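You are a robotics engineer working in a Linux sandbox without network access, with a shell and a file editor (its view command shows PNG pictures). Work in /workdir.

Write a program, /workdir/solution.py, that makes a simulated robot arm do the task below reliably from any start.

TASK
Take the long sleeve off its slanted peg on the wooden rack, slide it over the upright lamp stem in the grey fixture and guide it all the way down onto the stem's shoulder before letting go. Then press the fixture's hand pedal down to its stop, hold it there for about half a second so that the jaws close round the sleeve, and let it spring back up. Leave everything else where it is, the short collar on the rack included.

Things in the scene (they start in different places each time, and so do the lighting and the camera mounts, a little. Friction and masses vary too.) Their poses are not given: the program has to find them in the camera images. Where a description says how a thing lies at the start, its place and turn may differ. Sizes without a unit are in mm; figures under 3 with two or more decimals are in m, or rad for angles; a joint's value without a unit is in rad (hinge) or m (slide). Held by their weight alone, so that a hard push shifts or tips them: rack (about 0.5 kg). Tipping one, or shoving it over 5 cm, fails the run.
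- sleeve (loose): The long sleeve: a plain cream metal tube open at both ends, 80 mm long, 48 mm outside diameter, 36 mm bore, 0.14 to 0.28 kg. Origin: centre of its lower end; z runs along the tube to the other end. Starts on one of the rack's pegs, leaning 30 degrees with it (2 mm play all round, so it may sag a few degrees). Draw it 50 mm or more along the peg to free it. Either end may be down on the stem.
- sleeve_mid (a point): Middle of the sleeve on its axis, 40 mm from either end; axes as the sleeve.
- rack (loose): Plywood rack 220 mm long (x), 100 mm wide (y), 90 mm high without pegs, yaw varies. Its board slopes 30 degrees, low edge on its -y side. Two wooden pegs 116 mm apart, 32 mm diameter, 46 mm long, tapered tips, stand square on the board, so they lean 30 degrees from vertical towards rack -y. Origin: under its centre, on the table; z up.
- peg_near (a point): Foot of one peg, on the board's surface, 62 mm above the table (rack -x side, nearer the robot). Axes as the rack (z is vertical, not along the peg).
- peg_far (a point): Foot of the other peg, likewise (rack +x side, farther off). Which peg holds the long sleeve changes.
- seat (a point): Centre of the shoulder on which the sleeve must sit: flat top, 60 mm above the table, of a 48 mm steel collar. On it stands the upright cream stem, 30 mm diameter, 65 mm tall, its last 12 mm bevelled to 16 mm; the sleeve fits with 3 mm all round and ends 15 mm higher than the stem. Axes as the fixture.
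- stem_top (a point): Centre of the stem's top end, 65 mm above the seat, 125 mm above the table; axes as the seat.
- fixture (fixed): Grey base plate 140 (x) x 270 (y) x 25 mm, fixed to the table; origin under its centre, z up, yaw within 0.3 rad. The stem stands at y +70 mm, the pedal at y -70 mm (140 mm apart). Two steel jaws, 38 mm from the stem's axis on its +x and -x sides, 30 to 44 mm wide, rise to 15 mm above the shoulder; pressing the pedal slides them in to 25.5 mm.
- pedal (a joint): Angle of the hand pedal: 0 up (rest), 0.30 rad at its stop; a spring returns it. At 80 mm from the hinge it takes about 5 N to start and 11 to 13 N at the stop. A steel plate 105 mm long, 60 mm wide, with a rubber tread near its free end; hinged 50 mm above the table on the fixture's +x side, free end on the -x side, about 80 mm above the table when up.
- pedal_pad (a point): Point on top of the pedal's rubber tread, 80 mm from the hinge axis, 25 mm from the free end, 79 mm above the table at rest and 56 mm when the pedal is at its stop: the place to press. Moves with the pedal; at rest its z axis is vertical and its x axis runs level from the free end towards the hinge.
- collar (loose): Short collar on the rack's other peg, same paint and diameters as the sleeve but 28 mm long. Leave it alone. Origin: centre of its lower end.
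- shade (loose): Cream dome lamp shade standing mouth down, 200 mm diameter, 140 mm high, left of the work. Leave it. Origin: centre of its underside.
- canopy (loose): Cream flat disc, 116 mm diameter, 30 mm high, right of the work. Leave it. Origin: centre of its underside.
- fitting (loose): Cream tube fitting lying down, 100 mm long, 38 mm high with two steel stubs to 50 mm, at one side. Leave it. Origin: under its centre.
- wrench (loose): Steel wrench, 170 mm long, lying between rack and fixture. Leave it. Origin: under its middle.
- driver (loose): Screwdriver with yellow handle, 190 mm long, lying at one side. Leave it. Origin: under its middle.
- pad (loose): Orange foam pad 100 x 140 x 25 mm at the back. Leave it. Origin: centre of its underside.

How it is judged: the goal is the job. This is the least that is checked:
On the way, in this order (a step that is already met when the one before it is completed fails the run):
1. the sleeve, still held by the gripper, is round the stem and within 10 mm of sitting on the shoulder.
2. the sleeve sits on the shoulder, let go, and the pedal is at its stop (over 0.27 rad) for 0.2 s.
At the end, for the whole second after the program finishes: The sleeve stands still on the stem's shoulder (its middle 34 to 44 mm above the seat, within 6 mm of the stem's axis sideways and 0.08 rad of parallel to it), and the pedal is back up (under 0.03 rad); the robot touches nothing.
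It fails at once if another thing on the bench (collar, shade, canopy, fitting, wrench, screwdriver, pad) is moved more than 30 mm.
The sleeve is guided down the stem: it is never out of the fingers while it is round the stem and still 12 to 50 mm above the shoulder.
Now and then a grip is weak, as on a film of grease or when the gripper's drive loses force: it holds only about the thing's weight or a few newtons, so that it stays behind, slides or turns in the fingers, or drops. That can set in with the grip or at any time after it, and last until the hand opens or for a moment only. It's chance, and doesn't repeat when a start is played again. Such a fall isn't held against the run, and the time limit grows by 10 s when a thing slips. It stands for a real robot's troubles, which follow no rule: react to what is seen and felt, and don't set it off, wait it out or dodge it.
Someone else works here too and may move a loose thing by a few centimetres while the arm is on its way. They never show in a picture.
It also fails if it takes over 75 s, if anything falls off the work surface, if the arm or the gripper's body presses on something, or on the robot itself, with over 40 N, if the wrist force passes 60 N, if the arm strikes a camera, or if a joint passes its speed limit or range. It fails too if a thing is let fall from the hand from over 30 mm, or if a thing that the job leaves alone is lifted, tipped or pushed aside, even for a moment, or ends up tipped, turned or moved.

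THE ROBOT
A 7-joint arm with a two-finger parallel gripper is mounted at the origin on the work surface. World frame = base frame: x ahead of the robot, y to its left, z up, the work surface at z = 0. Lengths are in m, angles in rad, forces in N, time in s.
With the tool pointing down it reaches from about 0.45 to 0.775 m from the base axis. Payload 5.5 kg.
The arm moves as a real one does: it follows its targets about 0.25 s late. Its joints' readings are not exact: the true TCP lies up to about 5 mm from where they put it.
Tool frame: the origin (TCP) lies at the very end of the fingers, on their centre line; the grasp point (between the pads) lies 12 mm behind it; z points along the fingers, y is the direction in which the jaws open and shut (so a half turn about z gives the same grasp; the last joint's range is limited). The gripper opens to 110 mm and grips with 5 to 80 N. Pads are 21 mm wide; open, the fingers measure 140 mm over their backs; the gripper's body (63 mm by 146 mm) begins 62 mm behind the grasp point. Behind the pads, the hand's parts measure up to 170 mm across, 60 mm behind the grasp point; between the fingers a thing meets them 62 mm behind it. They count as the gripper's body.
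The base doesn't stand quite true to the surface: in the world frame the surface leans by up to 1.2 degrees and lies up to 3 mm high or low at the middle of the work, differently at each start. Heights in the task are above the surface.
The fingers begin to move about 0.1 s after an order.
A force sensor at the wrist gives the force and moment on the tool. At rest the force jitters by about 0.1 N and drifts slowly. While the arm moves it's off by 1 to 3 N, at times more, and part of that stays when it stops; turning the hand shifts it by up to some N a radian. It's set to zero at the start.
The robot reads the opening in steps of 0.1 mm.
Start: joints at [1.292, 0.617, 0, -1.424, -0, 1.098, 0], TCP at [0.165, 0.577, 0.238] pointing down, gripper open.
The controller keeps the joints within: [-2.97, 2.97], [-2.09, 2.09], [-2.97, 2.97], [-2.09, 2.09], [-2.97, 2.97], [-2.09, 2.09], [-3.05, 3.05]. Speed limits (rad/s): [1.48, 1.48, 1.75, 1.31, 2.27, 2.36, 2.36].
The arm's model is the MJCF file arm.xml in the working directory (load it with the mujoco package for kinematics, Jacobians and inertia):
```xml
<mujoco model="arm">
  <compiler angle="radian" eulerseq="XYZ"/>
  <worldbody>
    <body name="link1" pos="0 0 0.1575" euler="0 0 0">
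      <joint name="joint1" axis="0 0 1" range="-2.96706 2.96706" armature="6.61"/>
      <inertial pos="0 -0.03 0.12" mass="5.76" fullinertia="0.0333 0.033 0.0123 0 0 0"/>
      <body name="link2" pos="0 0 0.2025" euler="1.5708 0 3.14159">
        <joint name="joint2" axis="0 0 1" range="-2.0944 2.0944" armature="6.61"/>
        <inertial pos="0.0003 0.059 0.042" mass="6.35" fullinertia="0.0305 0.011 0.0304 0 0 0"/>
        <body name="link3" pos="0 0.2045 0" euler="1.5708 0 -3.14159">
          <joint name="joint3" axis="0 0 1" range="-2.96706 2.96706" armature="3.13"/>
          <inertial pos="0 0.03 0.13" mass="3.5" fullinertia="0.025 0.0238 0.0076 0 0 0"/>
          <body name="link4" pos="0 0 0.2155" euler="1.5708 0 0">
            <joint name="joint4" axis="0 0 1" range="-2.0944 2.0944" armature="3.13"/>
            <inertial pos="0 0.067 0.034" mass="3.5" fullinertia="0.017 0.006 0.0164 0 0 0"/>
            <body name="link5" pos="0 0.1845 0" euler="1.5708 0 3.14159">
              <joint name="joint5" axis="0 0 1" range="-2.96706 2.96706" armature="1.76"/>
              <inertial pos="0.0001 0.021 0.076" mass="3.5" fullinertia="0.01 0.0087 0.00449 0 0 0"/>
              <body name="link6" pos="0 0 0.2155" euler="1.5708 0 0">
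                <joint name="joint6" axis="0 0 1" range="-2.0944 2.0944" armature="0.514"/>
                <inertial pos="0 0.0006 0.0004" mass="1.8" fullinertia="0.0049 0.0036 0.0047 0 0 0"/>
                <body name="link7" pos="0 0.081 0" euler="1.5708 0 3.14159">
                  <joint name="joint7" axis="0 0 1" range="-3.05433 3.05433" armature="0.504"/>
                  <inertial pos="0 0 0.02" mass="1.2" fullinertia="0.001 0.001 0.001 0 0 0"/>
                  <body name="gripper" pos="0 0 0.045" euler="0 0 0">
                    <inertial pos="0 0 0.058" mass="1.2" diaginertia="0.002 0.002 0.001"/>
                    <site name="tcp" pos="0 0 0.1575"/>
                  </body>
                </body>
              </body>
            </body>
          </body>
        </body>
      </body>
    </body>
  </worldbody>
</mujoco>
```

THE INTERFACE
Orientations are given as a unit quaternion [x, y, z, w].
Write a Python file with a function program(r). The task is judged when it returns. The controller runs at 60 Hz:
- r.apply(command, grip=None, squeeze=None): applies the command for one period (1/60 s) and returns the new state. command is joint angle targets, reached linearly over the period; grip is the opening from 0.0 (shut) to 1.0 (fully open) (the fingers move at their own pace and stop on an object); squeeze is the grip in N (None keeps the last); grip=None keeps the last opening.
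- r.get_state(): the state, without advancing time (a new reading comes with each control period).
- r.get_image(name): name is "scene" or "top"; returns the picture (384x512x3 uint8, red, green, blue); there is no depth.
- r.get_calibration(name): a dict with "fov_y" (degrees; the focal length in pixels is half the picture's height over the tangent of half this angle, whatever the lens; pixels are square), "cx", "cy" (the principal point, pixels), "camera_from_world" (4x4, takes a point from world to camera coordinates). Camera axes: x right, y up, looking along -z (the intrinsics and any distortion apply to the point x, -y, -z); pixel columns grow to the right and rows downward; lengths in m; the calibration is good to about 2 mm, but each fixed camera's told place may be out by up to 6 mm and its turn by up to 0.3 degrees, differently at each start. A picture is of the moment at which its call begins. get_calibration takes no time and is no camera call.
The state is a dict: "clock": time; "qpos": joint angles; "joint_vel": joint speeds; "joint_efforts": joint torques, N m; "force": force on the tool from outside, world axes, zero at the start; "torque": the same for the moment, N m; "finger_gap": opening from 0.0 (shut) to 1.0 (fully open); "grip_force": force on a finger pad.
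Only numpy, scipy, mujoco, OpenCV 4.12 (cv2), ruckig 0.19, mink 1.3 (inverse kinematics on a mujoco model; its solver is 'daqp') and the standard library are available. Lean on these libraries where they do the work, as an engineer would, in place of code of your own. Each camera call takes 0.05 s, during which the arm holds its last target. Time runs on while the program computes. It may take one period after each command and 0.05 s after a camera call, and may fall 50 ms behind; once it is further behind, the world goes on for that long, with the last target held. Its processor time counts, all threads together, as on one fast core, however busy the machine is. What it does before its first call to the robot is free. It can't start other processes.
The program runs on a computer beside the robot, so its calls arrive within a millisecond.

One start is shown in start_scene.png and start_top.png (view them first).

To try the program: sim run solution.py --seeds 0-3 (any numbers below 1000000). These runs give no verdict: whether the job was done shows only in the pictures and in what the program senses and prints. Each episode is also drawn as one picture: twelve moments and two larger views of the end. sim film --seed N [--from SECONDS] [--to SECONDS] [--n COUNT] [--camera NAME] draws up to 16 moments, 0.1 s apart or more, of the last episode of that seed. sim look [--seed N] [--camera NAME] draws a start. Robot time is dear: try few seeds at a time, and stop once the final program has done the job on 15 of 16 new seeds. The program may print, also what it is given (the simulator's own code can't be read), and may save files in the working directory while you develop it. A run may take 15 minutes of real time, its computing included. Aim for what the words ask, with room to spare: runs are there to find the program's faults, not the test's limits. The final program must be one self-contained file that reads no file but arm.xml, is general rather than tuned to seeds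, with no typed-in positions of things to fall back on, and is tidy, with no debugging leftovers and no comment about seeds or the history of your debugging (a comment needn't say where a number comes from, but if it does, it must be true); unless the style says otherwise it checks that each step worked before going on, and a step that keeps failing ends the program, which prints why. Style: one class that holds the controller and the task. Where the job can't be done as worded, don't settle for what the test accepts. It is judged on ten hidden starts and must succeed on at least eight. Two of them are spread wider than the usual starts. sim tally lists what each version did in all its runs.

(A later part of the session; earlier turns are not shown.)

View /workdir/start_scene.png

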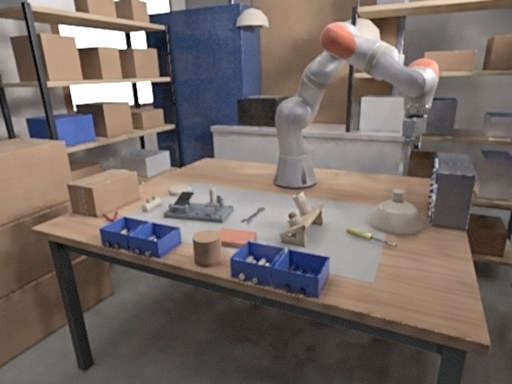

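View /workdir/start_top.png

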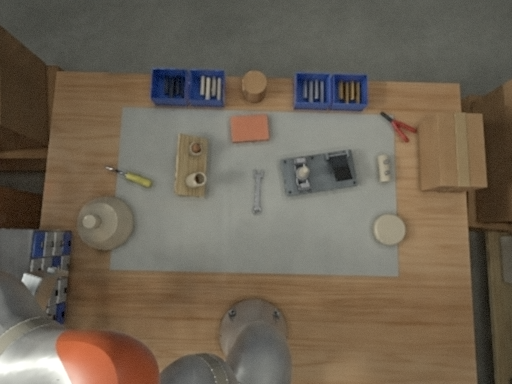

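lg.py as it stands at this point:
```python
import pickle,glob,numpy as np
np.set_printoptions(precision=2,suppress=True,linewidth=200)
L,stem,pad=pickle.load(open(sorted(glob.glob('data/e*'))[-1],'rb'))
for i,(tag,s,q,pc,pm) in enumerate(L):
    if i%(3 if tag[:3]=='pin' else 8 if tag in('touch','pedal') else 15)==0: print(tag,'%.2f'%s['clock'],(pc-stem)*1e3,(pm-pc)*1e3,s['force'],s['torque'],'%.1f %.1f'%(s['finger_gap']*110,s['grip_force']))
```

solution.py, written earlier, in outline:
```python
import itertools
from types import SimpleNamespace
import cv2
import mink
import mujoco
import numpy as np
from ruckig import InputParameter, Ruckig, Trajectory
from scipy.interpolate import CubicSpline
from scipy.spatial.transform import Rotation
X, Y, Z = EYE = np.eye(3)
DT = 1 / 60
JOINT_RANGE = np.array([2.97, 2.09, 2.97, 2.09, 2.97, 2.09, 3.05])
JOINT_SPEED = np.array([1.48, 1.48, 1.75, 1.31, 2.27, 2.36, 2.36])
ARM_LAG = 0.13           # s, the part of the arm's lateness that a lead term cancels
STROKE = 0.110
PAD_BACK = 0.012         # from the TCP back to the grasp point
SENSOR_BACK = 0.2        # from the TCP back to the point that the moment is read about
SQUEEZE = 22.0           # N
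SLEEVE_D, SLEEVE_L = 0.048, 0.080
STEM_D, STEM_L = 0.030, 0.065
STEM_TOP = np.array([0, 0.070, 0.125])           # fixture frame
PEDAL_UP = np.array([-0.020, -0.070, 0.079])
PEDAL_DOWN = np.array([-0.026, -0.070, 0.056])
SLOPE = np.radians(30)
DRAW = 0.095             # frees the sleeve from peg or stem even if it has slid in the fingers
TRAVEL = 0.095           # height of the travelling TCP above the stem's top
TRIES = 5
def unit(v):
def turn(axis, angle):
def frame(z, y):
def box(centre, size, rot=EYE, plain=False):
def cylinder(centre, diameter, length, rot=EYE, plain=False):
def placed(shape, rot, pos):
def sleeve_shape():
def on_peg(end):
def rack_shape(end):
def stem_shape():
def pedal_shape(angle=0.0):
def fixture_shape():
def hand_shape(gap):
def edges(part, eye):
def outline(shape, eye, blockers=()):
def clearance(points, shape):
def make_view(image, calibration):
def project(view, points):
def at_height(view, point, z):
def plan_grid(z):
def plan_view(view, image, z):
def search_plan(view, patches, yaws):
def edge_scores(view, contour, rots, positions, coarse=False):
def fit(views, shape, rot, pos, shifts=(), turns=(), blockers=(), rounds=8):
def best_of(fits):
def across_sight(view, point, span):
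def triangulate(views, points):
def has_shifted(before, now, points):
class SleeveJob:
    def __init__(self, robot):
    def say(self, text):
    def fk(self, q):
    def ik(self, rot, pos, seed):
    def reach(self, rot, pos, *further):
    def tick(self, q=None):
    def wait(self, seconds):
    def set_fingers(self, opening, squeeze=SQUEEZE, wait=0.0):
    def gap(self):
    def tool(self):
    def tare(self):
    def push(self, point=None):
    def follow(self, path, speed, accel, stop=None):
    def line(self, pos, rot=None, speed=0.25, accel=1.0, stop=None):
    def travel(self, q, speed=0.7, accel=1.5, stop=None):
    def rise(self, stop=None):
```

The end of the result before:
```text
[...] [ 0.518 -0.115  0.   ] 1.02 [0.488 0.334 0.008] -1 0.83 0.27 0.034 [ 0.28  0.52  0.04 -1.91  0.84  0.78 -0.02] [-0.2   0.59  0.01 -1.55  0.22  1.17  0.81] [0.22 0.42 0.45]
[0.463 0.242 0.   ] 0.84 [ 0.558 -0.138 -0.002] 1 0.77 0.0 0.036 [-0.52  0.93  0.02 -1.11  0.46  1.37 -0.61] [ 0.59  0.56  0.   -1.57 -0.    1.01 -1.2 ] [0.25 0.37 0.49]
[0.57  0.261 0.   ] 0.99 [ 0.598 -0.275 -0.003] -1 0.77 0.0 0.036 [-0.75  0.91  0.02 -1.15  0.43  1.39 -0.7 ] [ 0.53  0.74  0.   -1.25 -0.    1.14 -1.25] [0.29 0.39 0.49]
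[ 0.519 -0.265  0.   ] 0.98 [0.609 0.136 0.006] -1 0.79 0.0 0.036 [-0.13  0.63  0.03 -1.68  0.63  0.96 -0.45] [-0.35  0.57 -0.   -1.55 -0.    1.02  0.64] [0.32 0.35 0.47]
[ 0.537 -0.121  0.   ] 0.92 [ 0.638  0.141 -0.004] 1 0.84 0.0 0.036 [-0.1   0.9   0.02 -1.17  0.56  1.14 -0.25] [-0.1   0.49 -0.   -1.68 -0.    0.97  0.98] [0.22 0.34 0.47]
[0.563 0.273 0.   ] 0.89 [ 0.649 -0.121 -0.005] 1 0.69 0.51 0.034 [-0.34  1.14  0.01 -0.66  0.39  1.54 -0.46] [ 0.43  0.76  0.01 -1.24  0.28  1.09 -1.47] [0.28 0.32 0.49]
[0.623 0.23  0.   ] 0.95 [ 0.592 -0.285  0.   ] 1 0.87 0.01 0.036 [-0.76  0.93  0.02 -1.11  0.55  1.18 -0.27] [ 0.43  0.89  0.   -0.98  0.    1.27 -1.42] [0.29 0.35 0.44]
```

```bash
cd /workdir; cat solution.py devtail.py > dev.py; sim run dev.py --seeds 0-2
```

```text
seed 0: ran (34.98 s, 0.33 s of it while the program computed)
  peaks (forces smoothed over 0.04 s; joint_speed as a share of its limit): {'wrist_N': 49.35, 'joint_speed': 0.7}
  printed:
    data/r1799223337298471206.pkl
      9.5 s  stem felt [-4.6 -6.5  7.2] mm from where it was seen
       touch_off ends 9.5  maxF 56.9 gap 0.5
      9.5 s  sleeve on its peg at [ 0.464 -0.147  0.097]
       grasp cost -0.01 room 36 [-0.52  0.77  0.01 -1.4   0.28  1.42 -1.07] rack [ 0.506 -0.102  0.001] 0.76
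       pick ends 17.1  maxF 12.3 gap 48.0
       carry ends 19.9  maxF 5.1 gap 48.0
       held: score 0.78 shift [ 0.4  0.  -1.1] turn [ 0. -0.  0.]
     25.3 s  stopped 1.8 mm above the shoulder
       insert ends 25.3  maxF 7.8 gap 48.0
       let_go ends 26.4  maxF 9.8 gap 72.0
     32.1 s  pedal held with 28 N -2.1
       press_pedal ends 33.7  maxF 28.6 gap 0.5
     33.7 s  done
seed 1: ran (34.34 s, 0.31 s of it while the program computed)
  peaks (forces smoothed over 0.04 s; joint_speed as a share of its limit): {'wrist_N': 55.99, 'joint_speed': 0.7}
  printed:
    data/r1799223337690954461.pkl
      9.6 s  stem felt [  2.9 -12.7   1.5] mm from where it was seen
       touch_off ends 9.6  maxF 61.6 gap 0.5
      9.6 s  sleeve on its peg at [0.558 0.313 0.099]
       grasp cost -0.00 room 36 [ 0.22  0.77  0.02 -1.41  0.59  1.06 -0.35] rack [0.497 0.319 0.003] 0.73
       pick ends 17.0  maxF 5.5 gap 48.0
       carry ends 19.7  maxF 5.9 gap 48.0
       held: score 0.95 shift [-6.2 -0.   2.3] turn [-0.   5.2 -0. ]
     25.1 s  stopped 2.8 mm above the shoulder
       insert ends 25.1  maxF 6.1 gap 48.0
       let_go ends 26.2  maxF 8.3 gap 72.0
     31.5 s  pedal held with 25 N -0.2
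       press_pedal ends 33.0  maxF 26.4 gap 0.5
     33.0 s  done
seed 2: ran (36.65 s, 0.32 s of it while the program computed)
  peaks (forces smoothed over 0.04 s; joint_speed as a share of its limit): {'wrist_N': 48.81, 'joint_speed': 0.7}
  printed:
    data/r1799223337247034920.pkl
      9.0 s  stem felt [-4.6 -6.1  5.3] mm from where it was seen
       touch_off ends 9.0  maxF 55.6 gap 0.5
      9.0 s  sleeve on its peg at [ 0.541 -0.348  0.087]
       grasp cost 0.01 room 36 [-0.83  0.95  0.02 -1.05  0.45  1.42 -0.61] rack [ 0.493 -0.309 -0.008] 0.88
       pick ends 17.0  maxF 11.6 gap 48.2
       carry ends 20.3  maxF 5.4 gap 48.2
       held: score 1.09 shift [ 4.  -0.   0.7] turn [-0.   0.1 -0. ]
     26.8 s  stopped -3.4 mm above the shoulder
       insert ends 26.8  maxF 7.5 gap 48.2
       let_go ends 27.9  maxF 9.4 gap 72.0
     33.8 s  pedal held with 28 N -2.7
       press_pedal ends 35.4  maxF 28.0 gap 0.5
     35.4 s  done
seed 0 drawn, picture: /workdir/pics/film_17_0.png
seed 1 drawn, picture: /workdir/pics/film_17_1.png
seed 2 drawn, picture: /workdir/pics/film_17_2.png
3 run
```

View /workdir/pics/film_17_1.png

```bash
cd /workdir; cat > lg.py <<'E'
import pickle,sys,numpy as np,mujoco
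np.set_printoptions(precision=2,suppress=True,linewidth=200)
m=mujoco.MjModel.from_xml_path('arm.xml');d=mujoco.MjData(m)
def fk(q): d.qpos[:]=q;mujoco.mj_kinematics(m,d);return d.site_xpos[0].copy()
D=pickle.load(open(sys.argv[1],'rb'));a,b,k=float(sys.argv[2]),float(sys.argv[3]),int(sys.argv[4])
for s,q,z,o in [l for l in D['log'] if a<=l[0]['clock']<=b][::k]:
    print('%.2f'%s['clock'],(fk(q)-D['stem'])*1e3,(fk(s['qpos'])-fk(q))*1e3,s['force']-z[:3],s['torque']-z[3:],'%.1f %.1f %.1f'%(o*1e3,s['finger_gap']*110,s['grip_force']))
E
python lg.py data/r1799223337690954461.pkl 8.5 9.4 1;  python lg.py data/r1799223337247034920.pkl 13.3 17.2 5
cat > held.py <<'E'
import pickle,sys
from solution import *
def crop(im,c,pts,h=36,s=7):
    c=np.int32(c)-h
    o=cv2.resize(im[c[1]:c[1]+2*h,c[0]:c[0]+2*h].astype('u1'),None,fx=s,fy=s,interpolation=cv2.INTER_CUBIC)
    for u in pts: cv2.circle(o,tuple(np.round(((u-c+.5)*s-.5)).astype(int)),1,(255,0,0),-1)
    return o
def sheet(T,nm,w=3):
    T=list(T)+[T[0]*0]*(-len(T)%w)
    cv2.imwrite(nm,np.vstack([np.hstack(T[i:i+w]) for i in range(0,len(T),w)])[...,::-1])
def view(D,t,n='scene',k=2):
    ims=[i for tt,nn,i in D['ims'] if nn==n and tt<=t+.11][-k:];im=np.mean(ims,0)
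    v=make_view(im,D['cal'][n]);v.eye=v.eye+D['shift'][n];v.im=im;return v
if __name__=='__main__':
  T=[]
  for f in sys.argv[1:]:
    D=pickle.load(open(f,'rb'))
    for n in D['notes']:
        if n[0]=='held':
            _,t,(rot,tcp),old,new=n;v=view(D,t)
            sh=placed(sleeve_shape(),rot@new[0],tcp+rot@new[1])+placed(hand_shape(.048),rot,tcp)+placed(stem_shape(),D['fixture'].rot,D['fixture'].pos)
            T.append(crop(v.im,project(v,tcp-.03*Z),project(v,outline(sh,v.eye)[0])))
        if n[0]=='grasp':
            _,t,s,r=n
            for c in('top','scene'):
                v=view(D,1 if t<12 else t,c);sh=placed(sleeve_shape(),s.rot,s.pos)+placed(rack_shape(r.end),r.rot,r.pos)
                T.append(crop(v.im,project(v,s.pos),project(v,outline(sh,v.eye)[0])))
  sheet(T,'t.png')
E
python held.py data/r1799223337298471206.pkl data/r1799223337690954461.pkl data/r1799223337247034920.pkl
```

View /workdir/t.png

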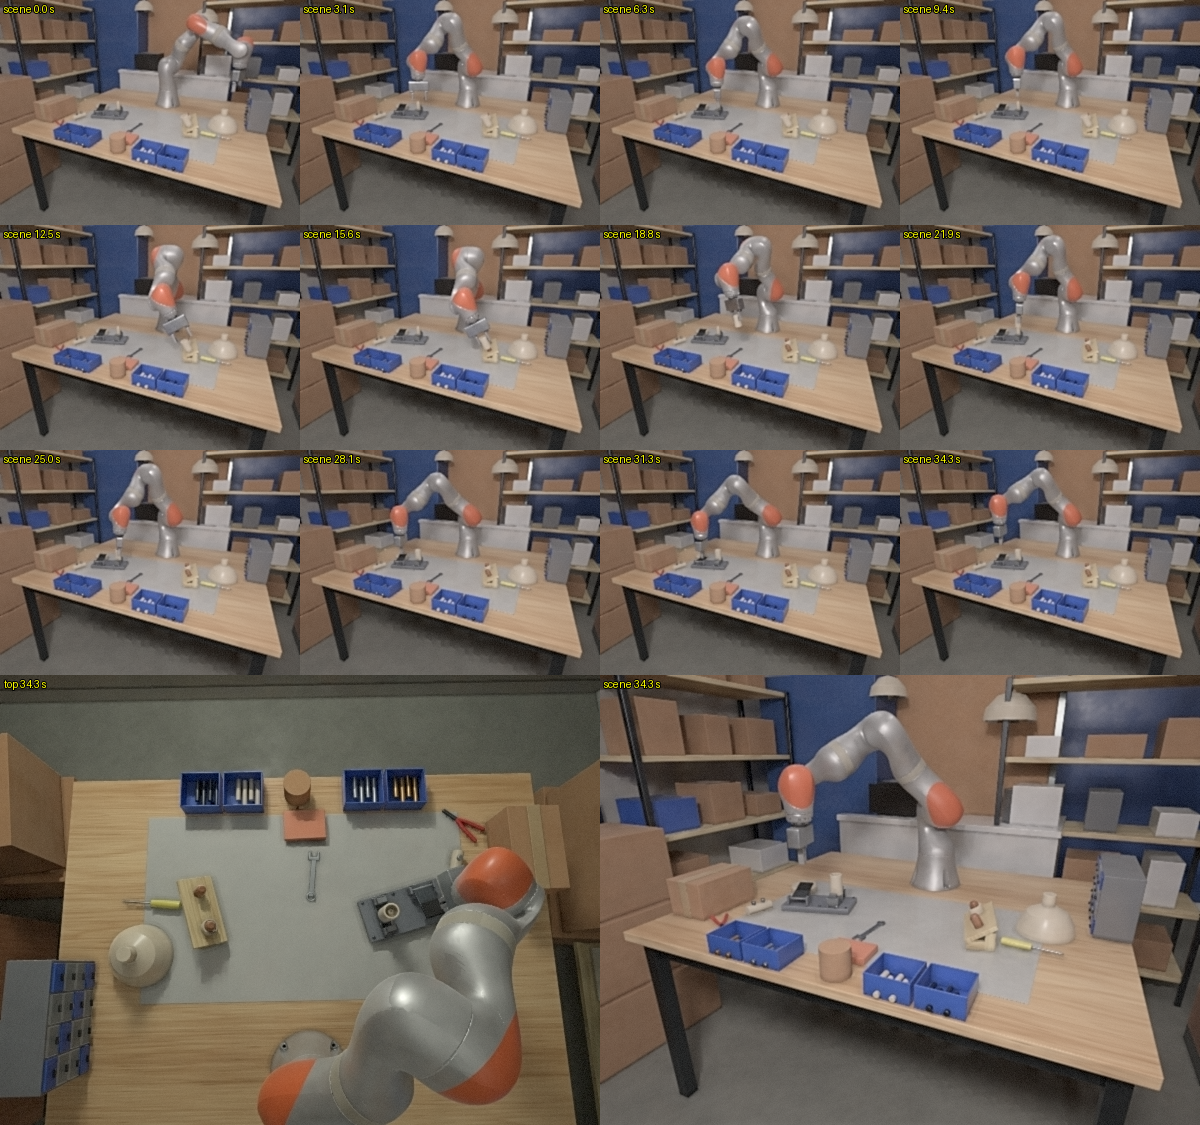

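```text
8.51 [-0.    0.    2.05] [-0.01 -0.    0.78] [-0.16 -0.03  0.49] [-0.01 -0.    0.01] 0.0 0.5 0.0
8.53 [-0.    0.    1.94] [0.   0.   0.78] [-0.26  0.2   0.18] [0.01 0.01 0.01] 0.0 0.5 0.0
8.54 [-0.    0.    1.82] [-0.   -0.01  0.78] [-0.3   0.29  0.17] [0. 0. 0.] 0.0 0.5 0.0
8.56 [-0.   0.   1.7] [ 0.   -0.    0.79] [-0.29  0.    0.24] [-0.  0.  0.] 0.0 0.5 0.0
8.57 [-0.    0.    1.59] [ 0.01 -0.    0.79] [-0.2   0.02  0.24] [0.01 0.   0.  ] 0.0 0.5 0.0
8.59 [-0.    0.    1.47] [-0.   -0.    0.78] [-0.18  0.21  0.22] [-0.    0.    0.01] 0.0 0.5 0.0
8.61 [-0.    0.    1.35] [ 0.   -0.    0.78] [-0.24  0.33  0.33] [-0.  0.  0.] 0.0 0.5 0.0
8.62 [-0.    0.    1.24] [ 0.   -0.    0.78] [0.01 0.1  0.37] [ 0.01 -0.    0.  ] 0.0 0.5 0.0
8.64 [-0.    0.    1.12] [0.   0.01 0.78] [-0.42  0.17  0.44] [-0.    0.01  0.01] 0.0 0.5 0.0
8.66 [-0.  0.  1.] [-0.01 -0.    0.78] [-0.45  0.13  0.22] [-0.    0.    0.01] 0.0 0.5 0.0
8.68 [-0.    0.    0.89] [0.01 0.01 0.78] [-0.35  0.11  0.28] [0.01 0.   0.01] 0.0 0.5 0.0
8.69 [-0.    0.    0.77] [-0.   -0.    0.78] [-0.34  0.05  0.26] [0.   0.   0.01] 0.0 0.5 0.0
8.71 [-0.    0.    0.65] [-0.    0.    0.79] [-0.28 -0.06  0.28] [0.   0.01 0.01] 0.0 0.5 0.0
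8.72 [-0.    0.    0.54] [ 0.   -0.01  0.79] [-0.15  0.22  0.2 ] [0. 0. 0.] 0.0 0.5 0.0
8.74 [-0.    0.    0.42] [-0.    0.    0.78] [-0.18  0.04  0.21] [-0.   -0.    0.01] 0.0 0.5 0.0
8.76 [-0.   0.   0.3] [0.   0.   0.78] [-0.11  0.21  0.39] [0.01 0.01 0.  ] 0.0 0.5 0.0
8.78 [-0.    0.    0.19] [-0.    0.01  0.78] [-0.28  0.19  0.14] [0.   0.   0.01] 0.0 0.5 0.0
8.79 [-0.    0.    0.07] [-0.    0.02  0.78] [-0.14  0.41  0.29] [ 0.    0.01 -0.  ] 0.0 0.5 0.0
8.81 [-0.    0.   -0.05] [0.   0.01 0.78] [-0.1   0.37  0.36] [0.   0.01 0.  ] 0.0 0.5 0.0
8.82 [-0.    0.   -0.16] [ 0.   -0.    0.78] [-0.29  0.01  0.37] [0.   0.02 0.01] 0.0 0.5 0.0
8.84 [-0.    0.   -0.28] [-0.    0.    0.78] [-0.19  0.06  0.49] [0.01 0.   0.01] 0.0 0.5 0.0
8.86 [-0.   0.  -0.4] [-0.    0.01  0.78] [-0.42  0.02  0.44] [ 0.    0.01 -0.  ] 0.0 0.5 0.0
8.88 [-0.    0.   -0.51] [ 0.   -0.01  0.79] [-0.35  0.11  0.5 ] [0.   0.01 0.01] 0.0 0.5 0.0
8.89 [-0.    0.   -0.63] [ 0.   -0.    0.78] [-0.33 -0.06  0.91] [-0.    0.01  0.  ] 0.0 0.5 0.4
8.91 [-0.    0.   -0.75] [-0.  -0.   0.8] [-2.01  0.89  9.73] [0.16 0.38 0.01] 0.0 0.5 5.0
8.93 [-0.    0.   -0.75] [ 0.01 -0.01  0.75] [-3.97  2.   16.09] [0.36 0.76 0.  ] 0.0 0.5 7.9
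8.94 [-0.    0.   -0.74] [ 0.01 -0.01  0.72] [-4.97  2.48 20.07] [0.48 0.99 0.  ] 0.0 0.5 9.7
8.96 [-0.   0.  -0.7] [ 0.02 -0.02  0.66] [-5.85  3.13 23.16] [0.56 1.18 0.  ] 0.0 0.5 11.5
8.97 [-0.    0.   -0.58] [ 0.01 -0.01  0.52] [-6.44  3.42 24.67] [0.62 1.31 0.  ] 0.0 0.5 12.2
8.99 [-0.    0.   -0.35] [ 0.03 -0.01  0.3 ] [-6.52  3.69 25.4 ] [ 0.65  1.36 -0.  ] 0.0 0.5 12.5
9.01 [-0.    0.    0.02] [ 0.03 -0.02 -0.06] [-6.62  3.48 24.93] [0.66 1.35 0.  ] 0.0 0.5 12.3
9.03 [-0.    0.    0.59] [ 0.03 -0.01 -0.62] [-5.88  3.18 22.11] [0.59 1.23 0.  ] 0.0 0.5 10.9
9.04 [-0.    0.    1.37] [-0.   -0.   -1.35] [-4.88  2.59 16.59] [ 0.48  1.   -0.01] 0.0 0.5 8.2
9.06 [-0.    0.    2.41] [-0.    0.   -2.32] [-3.02  1.62  8.14] [ 0.29  0.6  -0.  ] 0.0 0.5 4.1
9.07 [-0.    0.    3.73] [-0.01  0.01 -3.52] [-0.81  0.22 -0.34] [0.03 0.06 0.01] 0.0 0.5 0.2
9.09 [-0.    0.    5.33] [-0.03  0.01 -4.89] [-0.42  0.12 -1.38] [-0.01  0.01  0.01] 0.0 0.5 0.0
9.11 [-0.   0.   7.2] [-0.04  0.02 -6.36] [-0.29 -0.26 -1.43] [-0.    0.    0.01] 0.0 0.5 0.0
9.12 [-0.    0.    9.36] [-0.07  0.05 -7.9 ] [-0.65  0.28 -1.39] [-0.    0.    0.01] 0.0 0.5 0.0
9.14 [-0.    0.   11.77] [-0.08  0.06 -9.47] [-0.32  0.35 -1.41] [0.   0.   0.01] 0.0 0.5 0.0
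9.16 [-0.   0.  14.4] [ -0.12   0.08 -11.07] [-0.25  0.11 -1.47] [-0.    0.01  0.01] 0.0 0.5 0.0
9.18 [-0.    0.   17.22] [ -0.13   0.1  -12.59] [ 0.13  0.25 -2.01] [-0.    0.    0.01] 0.0 0.5 0.0
9.19 [-0.    0.   20.19] [ -0.14   0.11 -14.04] [ 0.09  0.15 -1.42] [0.01 0.01 0.01] 0.0 0.5 0.0
9.21 [-0.    0.   23.26] [ -0.15   0.11 -15.35] [-0.08  0.28 -1.2 ] [0.   0.01 0.01] 0.0 0.5 0.0
9.22 [-0.    0.   26.42] [ -0.15   0.12 -16.53] [ 0.67  0.42 -1.58] [-0.01  0.    0.01] 0.0 0.5 0.0
9.24 [-0.    0.   29.61] [ -0.13   0.1  -17.52] [ 0.23  0.5  -1.36] [-0.    0.01  0.  ] 0.0 0.5 0.0
9.26 [-0.   0.  32.8] [ -0.11   0.11 -18.33] [ 0.01  0.59 -1.18] [-0.    0.01 -0.  ] 0.0 0.5 0.0
9.28 [-0.    0.   35.95] [ -0.09   0.09 -18.95] [-0.35  0.71 -1.34] [-0.01 -0.01  0.  ] 0.0 0.5 0.0
9.29 [-0.    0.   39.03] [ -0.07   0.08 -19.35] [ 0.16  1.23 -0.98] [0.   0.   0.01] 0.0 0.5 0.0
9.31 [-0.  0. 42.] [ -0.04   0.05 -19.53] [ 0.1   0.49 -1.05] [-0.01  0.01 -0.01] 0.0 0.5 0.0
9.32 [-0.    0.   44.82] [ -0.01   0.04 -19.5 ] [-0.51  0.2  -0.25] [ 0.  0. -0.] 0.0 0.5 0.0
9.34 [-0.    0.   47.45] [  0.02   0.02 -19.24] [-0.61 -0.36 -0.16] [-0.    0.    0.01] 0.0 0.5 0.0
9.36 [-0.    0.   49.87] [  0.05  -0.01 -18.74] [-0.42 -0.59  0.18] [-0.01  0.    0.  ] 0.0 0.5 0.0
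9.38 [-0.    0.   52.02] [  0.07  -0.03 -18.02] [-0.77 -0.83  0.22] [-0.02  0.    0.01] 0.0 0.5 0.0
9.39 [-0.   0.  53.9] [  0.11  -0.05 -17.06] [-0.68  0.09 -0.05] [-0.01  0.    0.01] 0.0 0.5 0.0
13.30 [ -28.1  -698.93  -46.24] [-0.25 -0.57  1.18] [-0.31  0.78  0.1 ] [ 0.01 -0.01  0.  ] 85.0 85.0 0.0
13.38 [ -28.1  -698.93  -46.24] [-0.09 -0.16  0.36] [-0.18 -0.15  0.25] [ 0.02 -0.01 -0.  ] 85.0 85.0 0.0
13.52 [ -28.1  -698.93  -46.24] [-0.01 -0.01  0.04] [-0.21 -0.11  0.44] [ 0.02 -0.02 -0.  ] 66.0 85.0 0.0
13.60 [ -28.1  -698.93  -46.24] [-0.02  0.    0.01] [-0.09 -0.14  0.12] [-0.    0.01 -0.  ] 65.6 76.3 0.0
13.68 [ -28.1  -698.93  -46.24] [-0.    0.   -0.01] [-0.07  0.04  0.1 ] [ 0.  0. -0.] 63.5 67.8 0.0
13.77 [ -28.1  -698.93  -46.24] [ 0.    0.01 -0.  ] [ 0.16  0.13 -0.14] [-0.    0.01 -0.  ] 61.4 65.1 0.0
13.85 [ -28.1  -698.93  -46.24] [-0.    0.   -0.01] [-0.07 -0.15  0.18] [0.   0.01 0.01] 59.3 62.8 0.0
13.93 [ -28.1  -698.93  -46.24] [ 0.   -0.    0.01] [ 0.24 -0.1  -0.13] [-0.  0. -0.] 57.2 60.8 0.0
14.02 [ -28.1  -698.93  -46.24] [ 0.01 -0.    0.01] [ 0.07 -0.13  0.11] [-0.  0. -0.] 55.2 58.6 0.0
14.10 [ -28.1  -698.93  -46.24] [ 0.    0.01 -0.  ] [ 0.23 -0.04  0.14] [-0. -0. -0.] 53.1 56.6 0.0
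14.18 [ -28.1  -698.93  -46.24] [-0.  0. -0.] [ 0.04  0.05 -0.08] [0. 0. 0.] 51.0 54.5 0.0
14.27 [ -28.1  -698.93  -46.24] [-0.   -0.01  0.01] [0.12 0.62 0.49] [ 0.14 -0.03  0.  ] 48.9 52.4 0.4
14.35 [ -28.   -698.61  -46.05] [0.04 0.01 0.05] [1.02 4.67 8.45] [ 1.69 -0.44  0.05] 52.0 50.3 4.2
14.43 [ -27.58 -697.43  -45.32] [-0.27 -0.95 -0.57] [ 0.12 -0.17 -0.54] [-0.03  0.   -0.01] 52.0 51.2 0.1
14.52 [ -27.54 -697.3   -45.24] [-0.17 -0.48 -0.31] [ 0.25  0.26 -0.13] [ 0.01  0.01 -0.01] 0.0 51.9 0.0
14.60 [ -27.54 -697.3   -45.24] [-0.04 -0.13 -0.09] [0.31 0.32 0.04] [ 0.    0.01 -0.  ] 0.0 52.0 0.0
14.68 [ -27.54 -697.3   -45.24] [-0.04 -0.1  -0.05] [-0.11 -0.73 -0.64] [-0.16  0.08  0.02] 0.0 48.2 22.0
14.77 [ -27.54 -697.3   -45.24] [-0.05 -0.09 -0.05] [-0.1  -0.91 -0.66] [-0.21  0.09  0.01] 0.0 48.2 22.0
14.85 [ -27.54 -697.3   -45.24] [-0.05 -0.1  -0.04] [-0.24 -0.91 -0.76] [-0.21  0.09  0.01] 0.0 48.2 22.0
14.93 [ -27.92 -698.4   -43.22] [ 0.25  0.9  -1.95] [ 0.37  0.64 -3.54] [-0.25  0.08 -0.  ] 0.0 48.2 22.0
15.02 [ -28.47 -699.97  -40.33] [ 0.54  1.82 -3.37] [-0.08  0.36 -2.9 ] [-0.24  0.07 -0.  ] 0.0 48.2 22.0
15.10 [ -29.01 -701.55  -37.45] [ 0.63  2.04 -3.81] [-0.67  1.06 -2.62] [-0.24  0.07  0.  ] 0.0 48.2 22.0
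15.18 [ -29.56 -703.12  -34.56] [ 0.67  2.1  -3.95] [-0.15  0.79 -2.78] [-0.25  0.07  0.  ] 0.0 48.2 22.0
15.27 [ -30.11 -704.7   -31.67] [ 0.68  2.11 -3.99] [-0.08  0.2  -2.95] [-0.24  0.07 -0.01] 0.0 48.2 22.0
15.35 [ -30.66 -706.27  -28.79] [ 0.69  2.12 -4.  ] [-0.04  0.65 -2.62] [-0.24  0.08 -0.  ] 0.0 48.2 22.0
15.43 [ -31.2  -707.85  -25.9 ] [ 0.69  2.12 -4.  ] [ 0.34  0.27 -2.33] [-0.24  0.08 -0.01] 0.0 48.2 22.0
15.52 [ -31.75 -709.42  -23.01] [ 0.69  2.11 -3.99] [-0.01  0.23 -2.3 ] [-0.23  0.08  0.  ] 0.0 48.2 22.0
15.60 [ -32.3  -710.99  -20.13] [ 0.68  2.11 -4.  ] [-0.27  0.14 -2.49] [-0.25  0.07 -0.  ] 0.0 48.2 22.0
15.68 [ -32.84 -712.57  -17.24] [ 0.69  2.11 -3.99] [ 0.57  0.5  -2.46] [-0.24  0.08 -0.01] 0.0 48.2 22.0
15.77 [ -33.39 -714.14  -14.35] [ 0.7   2.13 -4.  ] [ 0.28  0.97 -2.26] [-0.23  0.08 -0.  ] 0.0 48.2 22.0
15.85 [ -33.94 -715.72  -11.47] [ 0.7   2.11 -3.99] [-0.07  0.69 -2.4 ] [-0.24  0.07  0.  ] 0.0 48.2 22.0
15.93 [ -34.48 -717.29   -8.58] [ 0.69  2.1  -3.99] [ 0.53  0.75 -2.43] [-0.24  0.07  0.  ] 0.0 48.2 22.0
16.02 [ -35.03 -718.87   -5.69] [ 0.69  2.11 -3.99] [ 0.34 -0.31 -2.09] [-0.24  0.07 -0.01] 0.0 48.2 22.0
16.10 [ -35.58 -720.44   -2.81] [ 0.69  2.12 -4.  ] [-0.11  0.71 -2.58] [-0.24  0.07  0.  ] 0.0 48.2 22.0
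16.18 [ -36.13 -722.02    0.08] [ 0.7   2.12 -4.  ] [ 0.23  0.29 -2.76] [-0.24  0.07  0.  ] 0.0 48.2 22.0
16.27 [ -36.56 -723.28    2.39] [ 0.58  1.8  -3.42] [ 0.6   0.02 -2.97] [-0.24  0.08 -0.  ] 0.0 48.2 22.0
16.35 [ -36.63 -723.46    2.72] [ 0.23  0.69 -1.5 ] [ 0.62 -0.06 -1.92] [-0.25  0.08 -0.  ] 0.0 48.2 22.0
16.43 [ -37.06 -724.71    5.02] [ 0.45  1.42 -2.71] [ 0.45  0.52 -3.42] [-0.24  0.07 -0.  ] 0.0 48.2 22.0
16.52 [ -38.06 -727.58   10.28] [ 1.01  3.18 -5.81] [ 0.58  0.35 -3.59] [-0.23  0.08 -0.01] 0.0 48.2 22.0
16.60 [ -39.49 -731.71   17.86] [ 1.59  4.88 -8.92] [ 0.16  0.46 -3.46] [-0.23  0.07  0.  ] 0.0 48.2 22.0
16.68 [ -41.02 -736.1    25.9 ] [  1.88   5.59 -10.28] [-0.41  0.4  -3.73] [-0.23  0.07 -0.01] 0.0 48.2 22.0
16.77 [ -42.25 -739.64   32.39] [ 1.73  4.98 -9.27] [-0.45 -0.46 -2.27] [-0.24  0.07  0.01] 0.0 48.2 22.0
16.85 [ -42.93 -741.61   36.01] [ 1.19  3.29 -6.29] [ 0.2  -0.61 -1.75] [-0.23  0.07 -0.  ] 0.0 48.2 22.0
16.93 [ -43.12 -742.15   37.  ] [ 0.55  1.45 -2.97] [-0.26 -0.82 -1.29] [-0.24  0.08 -0.01] 0.0 48.2 22.0
17.02 [ -43.13 -742.17   37.04] [ 0.17  0.42 -1.04] [ 0.59 -0.01 -2.41] [-0.24  0.08  0.  ] 0.0 48.2 22.0
17.10 [ -43.13 -742.17   38.36] [ 0.02  0.13 -1.68] [ 0.35  0.47 -3.27] [-0.25  0.08  0.  ] 0.0 48.2 22.0
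17.18 [ -43.13 -742.17   44.98] [-0.07  0.09 -6.81] [-0.48 -0.11 -4.69] [-0.3   0.09  0.  ] 0.0 48.2 22.0
```

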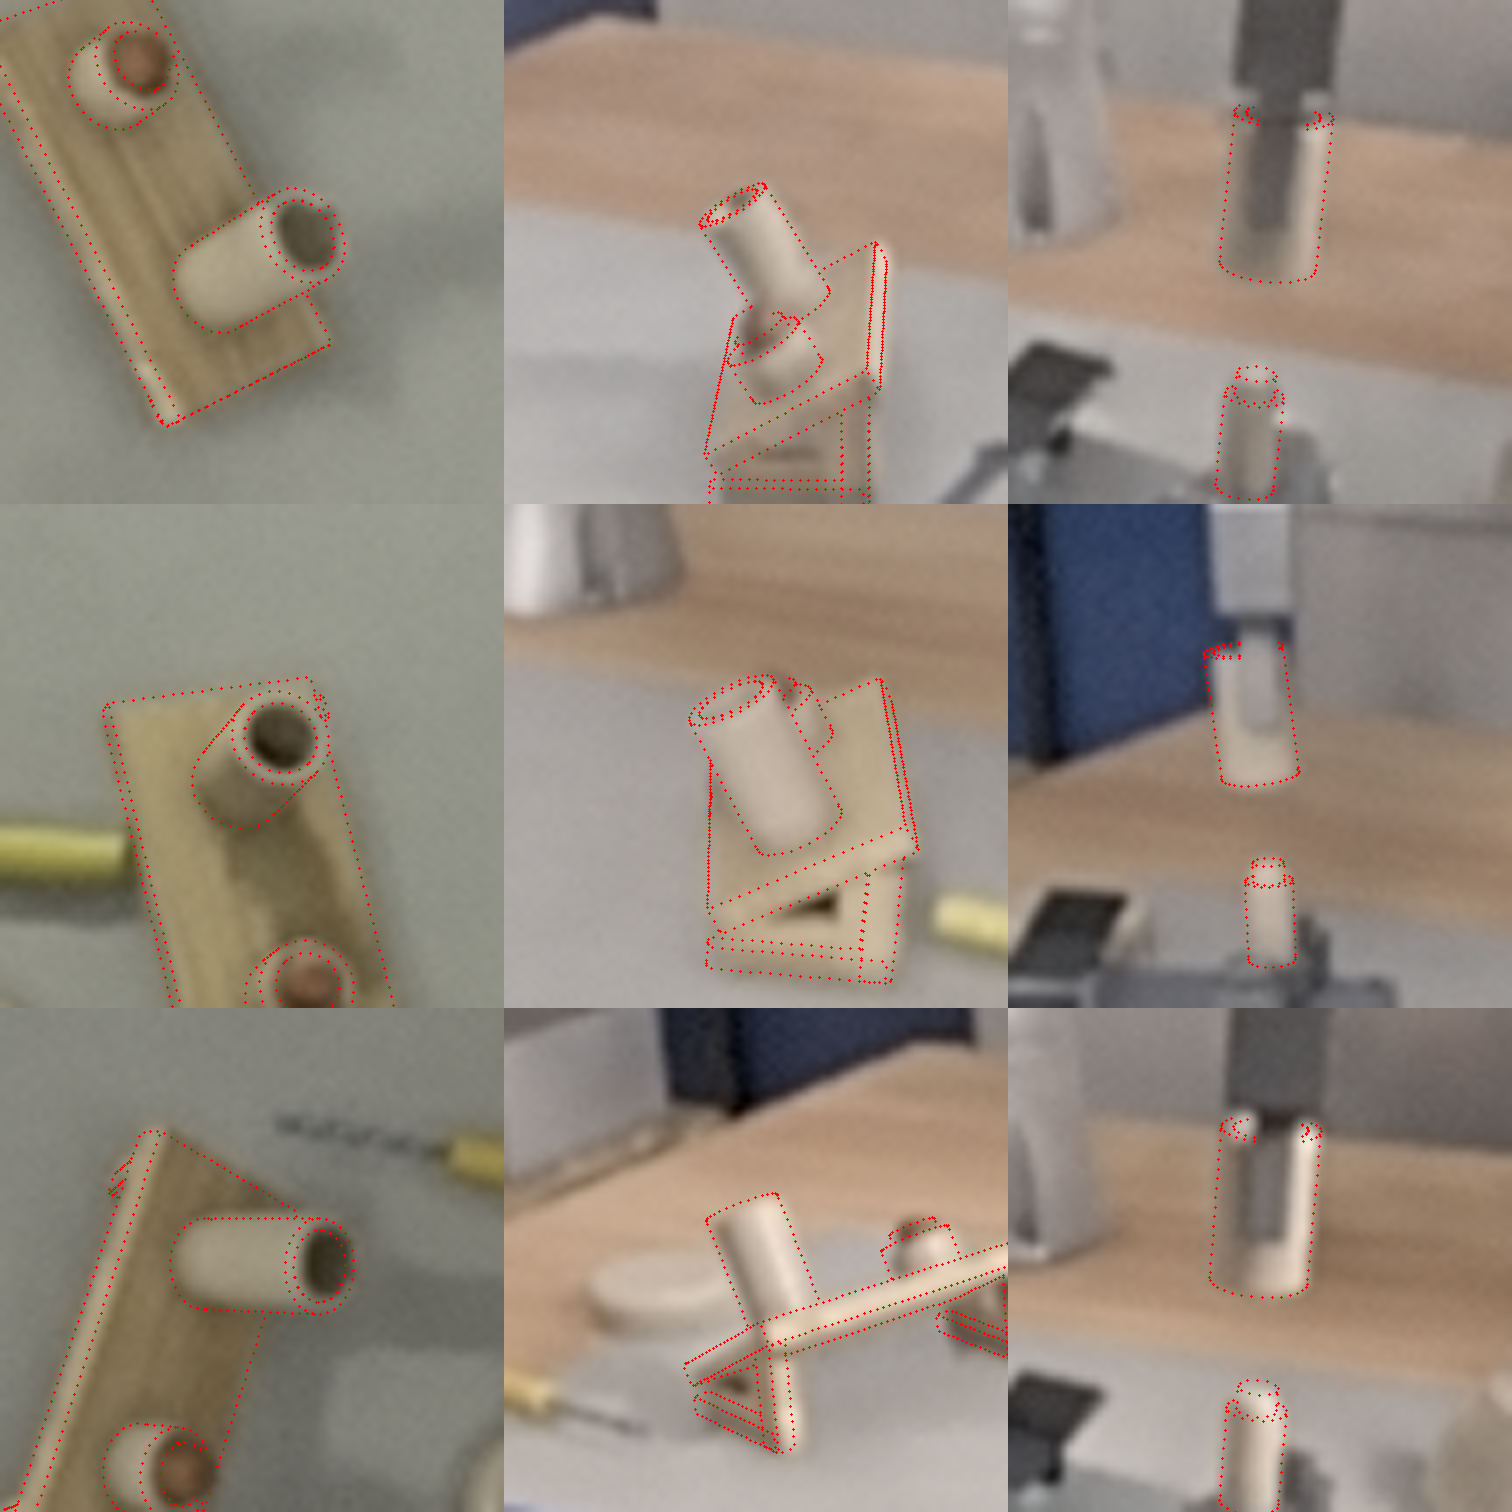

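```bash
cd /workdir; python lg.py data/r1799223337690954461.pkl 3.9 7.0 1 | awk '{ if ($(NF)>0) print }' | head -24; echo; python lg.py data/r1799223337690954461.pkl 21 31.9 10
```

```text
3.92 [ -2.47  11.79 -35.47] [ 0.09 -0.09  0.01] [  6.35 -11.56  -3.86] [-1.73 -0.81  0.  ] 0.0 52.2 4.5
3.94 [ -2.47  11.79 -35.47] [ 0.21 -0.3   0.04] [ 5.85 -9.   -7.84] [-1.47 -0.93  0.01] 0.0 51.7 5.0
3.96 [ -2.47  11.79 -35.47] [ 0.29 -0.42  0.04] [ 5.17 -8.33 -8.12] [-1.34 -0.99  0.04] 0.0 51.5 5.1
3.98 [ -2.47  11.79 -35.47] [ 0.32 -0.48  0.03] [ 5.63 -8.11 -8.  ] [-1.33 -1.    0.05] 0.0 51.4 5.0
3.99 [ -2.47  11.79 -35.47] [ 0.34 -0.51  0.02] [ 5.66 -8.29 -7.57] [-1.35 -0.99  0.05] 0.0 51.2 5.0
4.01 [ -2.47  11.79 -35.47] [ 0.35 -0.52  0.03] [ 5.54 -7.91 -7.51] [-1.34 -0.99  0.05] 0.0 51.2 5.0
4.03 [ -2.47  11.79 -35.47] [ 0.35 -0.54  0.02] [ 5.28 -8.31 -7.39] [-1.34 -0.99  0.04] 0.0 51.2 5.0
4.04 [ -2.47  11.79 -35.47] [ 0.35 -0.53  0.02] [ 5.47 -8.   -7.19] [-1.35 -0.98  0.04] 0.0 51.2 5.0
4.06 [ -2.47  11.79 -35.47] [ 0.36 -0.53  0.02] [ 5.75 -7.99 -7.33] [-1.34 -0.98  0.03] 0.0 51.2 5.0
4.08 [ -2.47  11.79 -35.47] [ 0.35 -0.54  0.02] [ 5.63 -8.13 -7.51] [-1.34 -0.98  0.04] 0.0 51.2 5.0
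4.09 [ -2.47  11.79 -35.47] [ 0.36 -0.53  0.02] [ 5.53 -7.91 -7.37] [-1.34 -0.99  0.05] 0.0 51.2 5.0
4.11 [ -2.47  11.79 -35.47] [ 0.36 -0.54  0.03] [ 5.88 -8.03 -7.35] [-1.34 -0.98  0.04] 0.0 51.2 5.0
4.12 [ -2.47  11.79 -35.47] [ 0.36 -0.55  0.03] [ 5.43 -8.2  -7.49] [-1.34 -0.98  0.05] 0.0 51.2 5.0
4.14 [ -2.47  11.79 -35.47] [ 0.37 -0.53  0.02] [ 5.57 -7.95 -7.36] [-1.34 -0.98  0.04] 0.0 51.2 5.0
4.16 [ -2.47  11.79 -35.47] [ 0.36 -0.53  0.02] [ 5.49 -8.17 -7.35] [-1.34 -0.98  0.05] 0.0 51.2 5.0
4.17 [ -2.47  11.79 -35.47] [ 0.36 -0.54  0.03] [ 5.62 -8.15 -7.39] [-1.34 -0.98  0.05] 0.0 51.2 5.0
4.19 [ -2.47  11.79 -35.47] [ 0.37 -0.53  0.03] [ 5.48 -8.13 -7.33] [-1.34 -0.99  0.04] 0.0 51.2 5.0
4.21 [ -2.47  11.79 -35.47] [ 0.35 -0.55  0.03] [ 5.63 -8.15 -7.46] [-1.34 -0.98  0.04] 0.0 51.2 5.0
4.22 [ -2.47  11.79 -35.47] [ 0.64 -0.87  0.05] [ 27.12 -42.4  -34.13] [-6.64 -4.24  0.11] 70.0 49.1 22.2
4.24 [ -2.47  11.79 -35.47] [ 1.03 -1.51  0.1 ] [ 25.31 -38.34 -39.55] [-6.29 -4.    0.11] 70.0 47.8 22.1
4.26 [ -2.47  11.79 -35.47] [ 1.25 -1.86  0.07] [ 27.27 -37.71 -40.47] [-5.81 -4.66  0.23] 70.0 46.9 22.1
4.28 [ -2.47  11.79 -35.47] [ 1.38 -2.07  0.05] [ 25.86 -35.59 -38.7 ] [-5.78 -4.49  0.21] 70.0 46.5 22.0
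4.29 [ -2.47  11.79 -35.47] [ 1.45 -2.17  0.04] [ 26.11 -36.   -38.09] [-5.84 -4.52  0.21] 70.0 46.3 22.0
4.31 [ -2.47  11.79 -35.47] [ 1.48 -2.23  0.03] [ 26.01 -35.97 -37.56] [-5.85 -4.47  0.2 ] 70.0 46.1 22.0

21.01 [-3.3   5.06 45.76] [-0.09  0.04  0.11] [-1.07  1.7  -2.15] [ 0.87  0.31 -0.  ] 0.0 48.0 22.0
21.18 [-3.3   5.06 44.86] [-0.07  0.04  0.78] [0.21 0.1  0.35] [-0.  0. -0.] 0.0 48.0 22.0
21.34 [-3.3   5.06 42.43] [-0.06  0.03  1.48] [-0.1   0.18  0.07] [0.01 0.   0.  ] 0.0 48.0 22.0
21.51 [-3.3   5.06 40.  ] [-0.06  0.03  1.54] [-0.26  0.06 -0.  ] [ 0.   -0.    0.01] 0.0 48.0 22.0
21.68 [-3.3   5.06 37.59] [-0.07  0.03  1.53] [-0.03  0.03  0.33] [0.01 0.01 0.01] 0.0 48.0 22.0
21.84 [-3.3   5.06 35.24] [-0.06  0.04  1.51] [-0.03  0.23  0.54] [0.01 0.   0.  ] 0.0 48.0 22.0
22.01 [-3.3   5.06 32.82] [-0.06  0.04  1.57] [ 0.02  0.1  -0.12] [ 0.    0.01 -0.  ] 0.0 48.0 22.0
22.18 [-3.3   5.06 30.35] [-0.07  0.03  1.59] [-0.03  0.23 -0.03] [0. 0. 0.] 0.0 48.0 22.0
22.34 [-3.3   5.06 27.9 ] [-0.07  0.04  1.57] [-0.03  0.02  0.5 ] [ 0.   -0.    0.01] 0.0 48.0 22.0
22.51 [-3.3   5.06 25.5 ] [-0.07  0.03  1.55] [-0.13 -0.17  0.44] [ 0.01  0.   -0.01] 0.0 48.0 22.0
22.68 [-3.3   5.06 22.9 ] [-0.06  0.03  1.68] [0.1  0.06 0.63] [0.01 0.   0.  ] 0.0 48.0 22.0
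22.84 [-3.3   5.06 19.85] [-0.06  0.03  1.98] [0.17 0.33 0.61] [ 0.01 -0.    0.01] 0.0 48.0 22.0
23.01 [-3.3   5.06 16.39] [-0.06  0.03  2.27] [0.14 0.3  0.69] [-0.  0.  0.] 0.0 48.0 22.0
23.18 [-3.3   5.06 12.43] [-0.06  0.03  2.58] [0.32 0.14 0.26] [-0.   -0.    0.01] 0.0 48.0 22.0
23.34 [-3.3   5.06  8.44] [-0.07  0.03  2.59] [-0.55 -0.06  0.27] [0.   0.01 0.  ] 0.0 48.0 22.0
23.51 [-3.3   5.06  4.41] [-0.07  0.02  2.65] [0.25 0.05 0.19] [0.01 0.   0.  ] 0.0 48.0 22.0
23.68 [-3.3   5.06  0.37] [-0.07  0.04  2.64] [-0.09 -0.08  0.32] [ 0.01 -0.    0.01] 0.0 48.0 22.0
23.84 [-3.3   5.06 -3.71] [-0.06  0.03  2.66] [ 0.16 -0.35  0.19] [ 0.01 -0.   -0.  ] 0.0 48.0 22.0
24.01 [-3.3   5.05 -7.76] [-0.03  0.01  2.68] [ 0.49 -0.18  0.44] [-0.15 -0.09  0.01] 0.0 48.0 22.0
24.18 [ -3.24   4.97 -11.69] [ 0.   -0.03  2.61] [ 0.89 -1.55  1.38] [-0.35 -0.23  0.  ] 0.0 48.0 22.0
24.34 [ -3.13   4.8  -15.27] [ 0.03 -0.06  2.46] [ 1.7  -2.91  1.04] [-0.5  -0.33 -0.  ] 0.0 48.0 22.0
24.51 [ -2.98   4.57 -19.  ] [ 0.05 -0.05  2.55] [ 2.23 -2.57  0.73] [-0.57 -0.37  0.  ] 0.0 48.0 22.0
24.68 [ -2.82   4.33 -22.29] [ 0.05 -0.03  2.17] [ 1.98 -2.53  0.74] [-0.58 -0.38  0.01] 0.0 48.0 22.0
24.84 [ -2.66   4.1  -23.95] [ 0.02 -0.03  1.15] [ 1.37 -2.3   0.98] [-0.47 -0.31  0.01] 0.0 48.0 22.0
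25.01 [ -2.56   3.94 -24.75] [-0.  -0.   0.6] [ 1.42 -1.7   2.35] [-0.34 -0.19  0.  ] 0.0 48.0 22.0
25.18 [ -2.54   3.9  -24.9 ] [ 0.22 -0.21  0.34] [ 0.78 -1.67 10.47] [-0.47 -0.04  0.01] 72.0 48.0 22.0
25.34 [ -2.54   3.9  -24.9 ] [-0.   -0.    0.01] [0.25 0.24 2.36] [-0.03 -0.03  0.01] 72.0 70.2 0.0
25.51 [ -2.56   3.93 -24.51] [ 0.02 -0.03 -0.39] [0.48 0.45 2.37] [-0.04 -0.03  0.  ] 72.0 72.0 0.0
25.68 [ -3.25   4.99 -10.49] [  0.38  -0.71 -10.44] [ 0.47 -0.29  0.06] [-0.03 -0.03 -0.01] 72.0 72.0 0.0
25.84 [-4.48  6.87 14.31] [  0.78  -1.21 -16.09] [0.72 0.26 2.1 ] [-0.03 -0.03 -0.  ] 72.0 72.0 0.0
26.01 [-5.64  8.66 37.88] [  0.87  -1.23 -15.39] [-0.1   0.09  2.77] [-0.03 -0.03  0.01] 72.0 72.0 0.0
26.18 [-5.98  9.18 44.81] [ 0.41 -0.42 -4.13] [0.13 0.37 3.28] [-0.04 -0.03 -0.01] 72.0 72.0 0.0
26.34 [-5.08  6.6  44.88] [-0.77  2.25 -0.45] [0.14 1.01 2.19] [ 0.01 -0.01 -0.01] 0.0 67.3 0.0
26.51 [  1.62 -14.63  45.37] [-4.56 15.06 -0.35] [-0.93  2.48  1.48] [ 0.08 -0.01  0.01] 0.0 9.9 0.0
26.68 [ 11.41 -58.42  45.84] [-5.91 29.75 -0.17] [-0.71  1.66  2.24] [ 0.05 -0.05  0.02] 0.0 0.5 0.0
26.84 [  16.22 -106.59   45.6 ] [-2.31 31.24  0.29] [-0.29 -0.54  2.56] [-0.12 -0.12  0.02] 0.0 0.5 0.0
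27.01 [  16.2  -134.57   45.13] [ 0.19 18.02  0.29] [ 0.76 -1.3   2.92] [-0.25 -0.11  0.  ] 0.0 0.5 0.0
27.18 [  15.94 -140.52   45.  ] [0.05 3.89 0.03] [ 0.1  -1.09  2.21] [-0.26 -0.1   0.01] 0.0 0.5 0.0
27.34 [  15.94 -140.52   41.84] [0.02 0.29 2.86] [0.37 0.42 2.91] [-0.16 -0.11  0.01] 0.0 0.5 0.0
27.51 [  15.94 -140.52   16.82] [ 0.19 -0.19 17.52] [ 0.35 -0.02  5.19] [-0.15 -0.11  0.02] 0.0 0.5 0.0
27.68 [  15.94 -140.52  -17.36] [ 0.19 -0.18 21.72] [ 1.05 -0.44  2.95] [-0.14 -0.11  0.01] 0.0 0.5 0.0
27.84 [  15.94 -140.52  -30.75] [-0.06  0.06  8.14] [0.04 0.66 0.56] [-0.15 -0.12  0.02] 0.0 0.5 0.0
28.01 [  15.94 -140.52  -31.  ] [-0.08  0.08  0.82] [0.39 0.43 2.22] [-0.15 -0.11  0.01] 0.0 0.5 0.0
28.18 [  15.94 -140.52  -31.17] [-0.01  0.02  0.21] [ 0.08 -0.16  0.05] [-0.01 -0.   -0.  ] 0.0 0.5 0.0
28.34 [  15.94 -140.52  -35.25] [ 0.03 -0.03  2.5 ] [ 0.33 -0.16  0.14] [ 0.    0.01 -0.01] 0.0 0.5 0.0
28.51 [  15.94 -140.52  -39.42] [ 0.02 -0.01  2.77] [ 0.29 -0.21  0.6 ] [ 0.01 -0.   -0.  ] 0.0 0.5 0.0
28.68 [  15.94 -140.52  -43.58] [-0.   -0.    2.79] [-0.27 -0.2  -0.09] [ 0.   -0.01  0.  ] 0.0 0.5 0.0
28.84 [  15.23 -140.69  -47.67] [0.45 0.01 2.88] [-3.18 -0.37  6.25] [-0.1   0.72 -0.  ] 0.0 0.5 2.5
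29.01 [  13.98 -140.99  -51.7 ] [0.63 0.01 2.88] [-3.91 -0.16  7.32] [-0.15  0.93 -0.01] 0.0 0.5 2.9
29.18 [  12.72 -141.29  -55.73] [0.68 0.01 2.91] [-3.96 -0.19  7.64] [-0.12  0.83 -0.  ] 0.0 0.5 3.3
29.34 [  11.52 -141.58  -59.76] [0.79 0.02 2.94] [-2.16 -0.15  7.69] [-0.01  0.41  0.  ] 0.0 0.5 3.7
29.51 [  10.59 -141.8   -63.32] [0.84 0.04 2.58] [1.01 1.01 7.91] [ 0.14 -0.14 -0.01] 0.0 0.5 4.0
29.68 [  10.25 -141.87  -65.01] [ 0.67 -0.03  1.46] [3.14 1.19 8.02] [ 0.23 -0.52 -0.01] 0.0 0.5 4.2
29.84 [  10.21 -141.85  -65.71] [ 0.52 -0.09  0.9 ] [2.83 0.84 8.57] [ 0.22 -0.53  0.  ] 0.0 0.5 4.4
30.01 [  10.17 -141.84  -66.35] [ 0.49 -0.11  0.82] [2.57 1.09 9.02] [ 0.18 -0.44 -0.01] 0.0 0.5 4.4
30.18 [  10.11 -141.84  -67.  ] [ 0.49 -0.12  0.82] [2.06 1.02 9.05] [ 0.17 -0.4   0.  ] 0.0 0.5 4.5
30.34 [  10.05 -141.85  -67.64] [ 0.5  -0.13  0.83] [2.09 1.03 9.06] [ 0.14 -0.38  0.  ] 0.0 0.5 4.6
30.51 [   9.98 -141.85  -68.29] [ 0.5  -0.13  0.84] [2.47 0.91 9.22] [ 0.14 -0.39 -0.01] 0.0 0.5 4.7
30.68 [   9.91 -141.86  -68.93] [ 0.51 -0.14  0.85] [2.41 1.05 9.44] [ 0.14 -0.39 -0.  ] 0.0 0.5 4.8
30.84 [   9.85 -141.87  -69.58] [ 0.51 -0.14  0.86] [2.53 1.1  9.96] [ 0.15 -0.41 -0.  ] 0.0 0.5 5.1
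31.01 [   9.76 -141.84  -70.09] [ 0.61 -0.21  1.  ] [ 0.42  3.03 21.95] [ 0.56  0.1  -0.03] 0.0 0.5 10.9
31.18 [   9.76 -141.84  -70.09] [ 0.62 -0.22  0.9 ] [-0.28  3.91 25.16] [ 0.7   0.26 -0.03] 0.0 0.5 12.6
31.34 [   9.76 -141.84  -70.09] [ 0.62 -0.21  0.89] [-0.48  3.79 25.59] [ 0.71  0.29 -0.03] 0.0 0.5 12.7
31.51 [   9.76 -141.84  -70.09] [ 0.62 -0.22  0.89] [-0.5   3.84 25.58] [ 0.71  0.27 -0.02] 0.0 0.5 12.7
31.68 [  10.74 -141.63  -64.37] [-0.3  -0.27 -3.87] [2.02 0.53 7.44] [ 0.05 -0.36 -0.01] 0.0 0.5 4.6
31.84 [  12.42 -141.27  -54.53] [-0.91 -0.37 -6.11] [-0.31  0.01  7.46] [0.02 0.09 0.  ] 0.0 0.5 3.7
```

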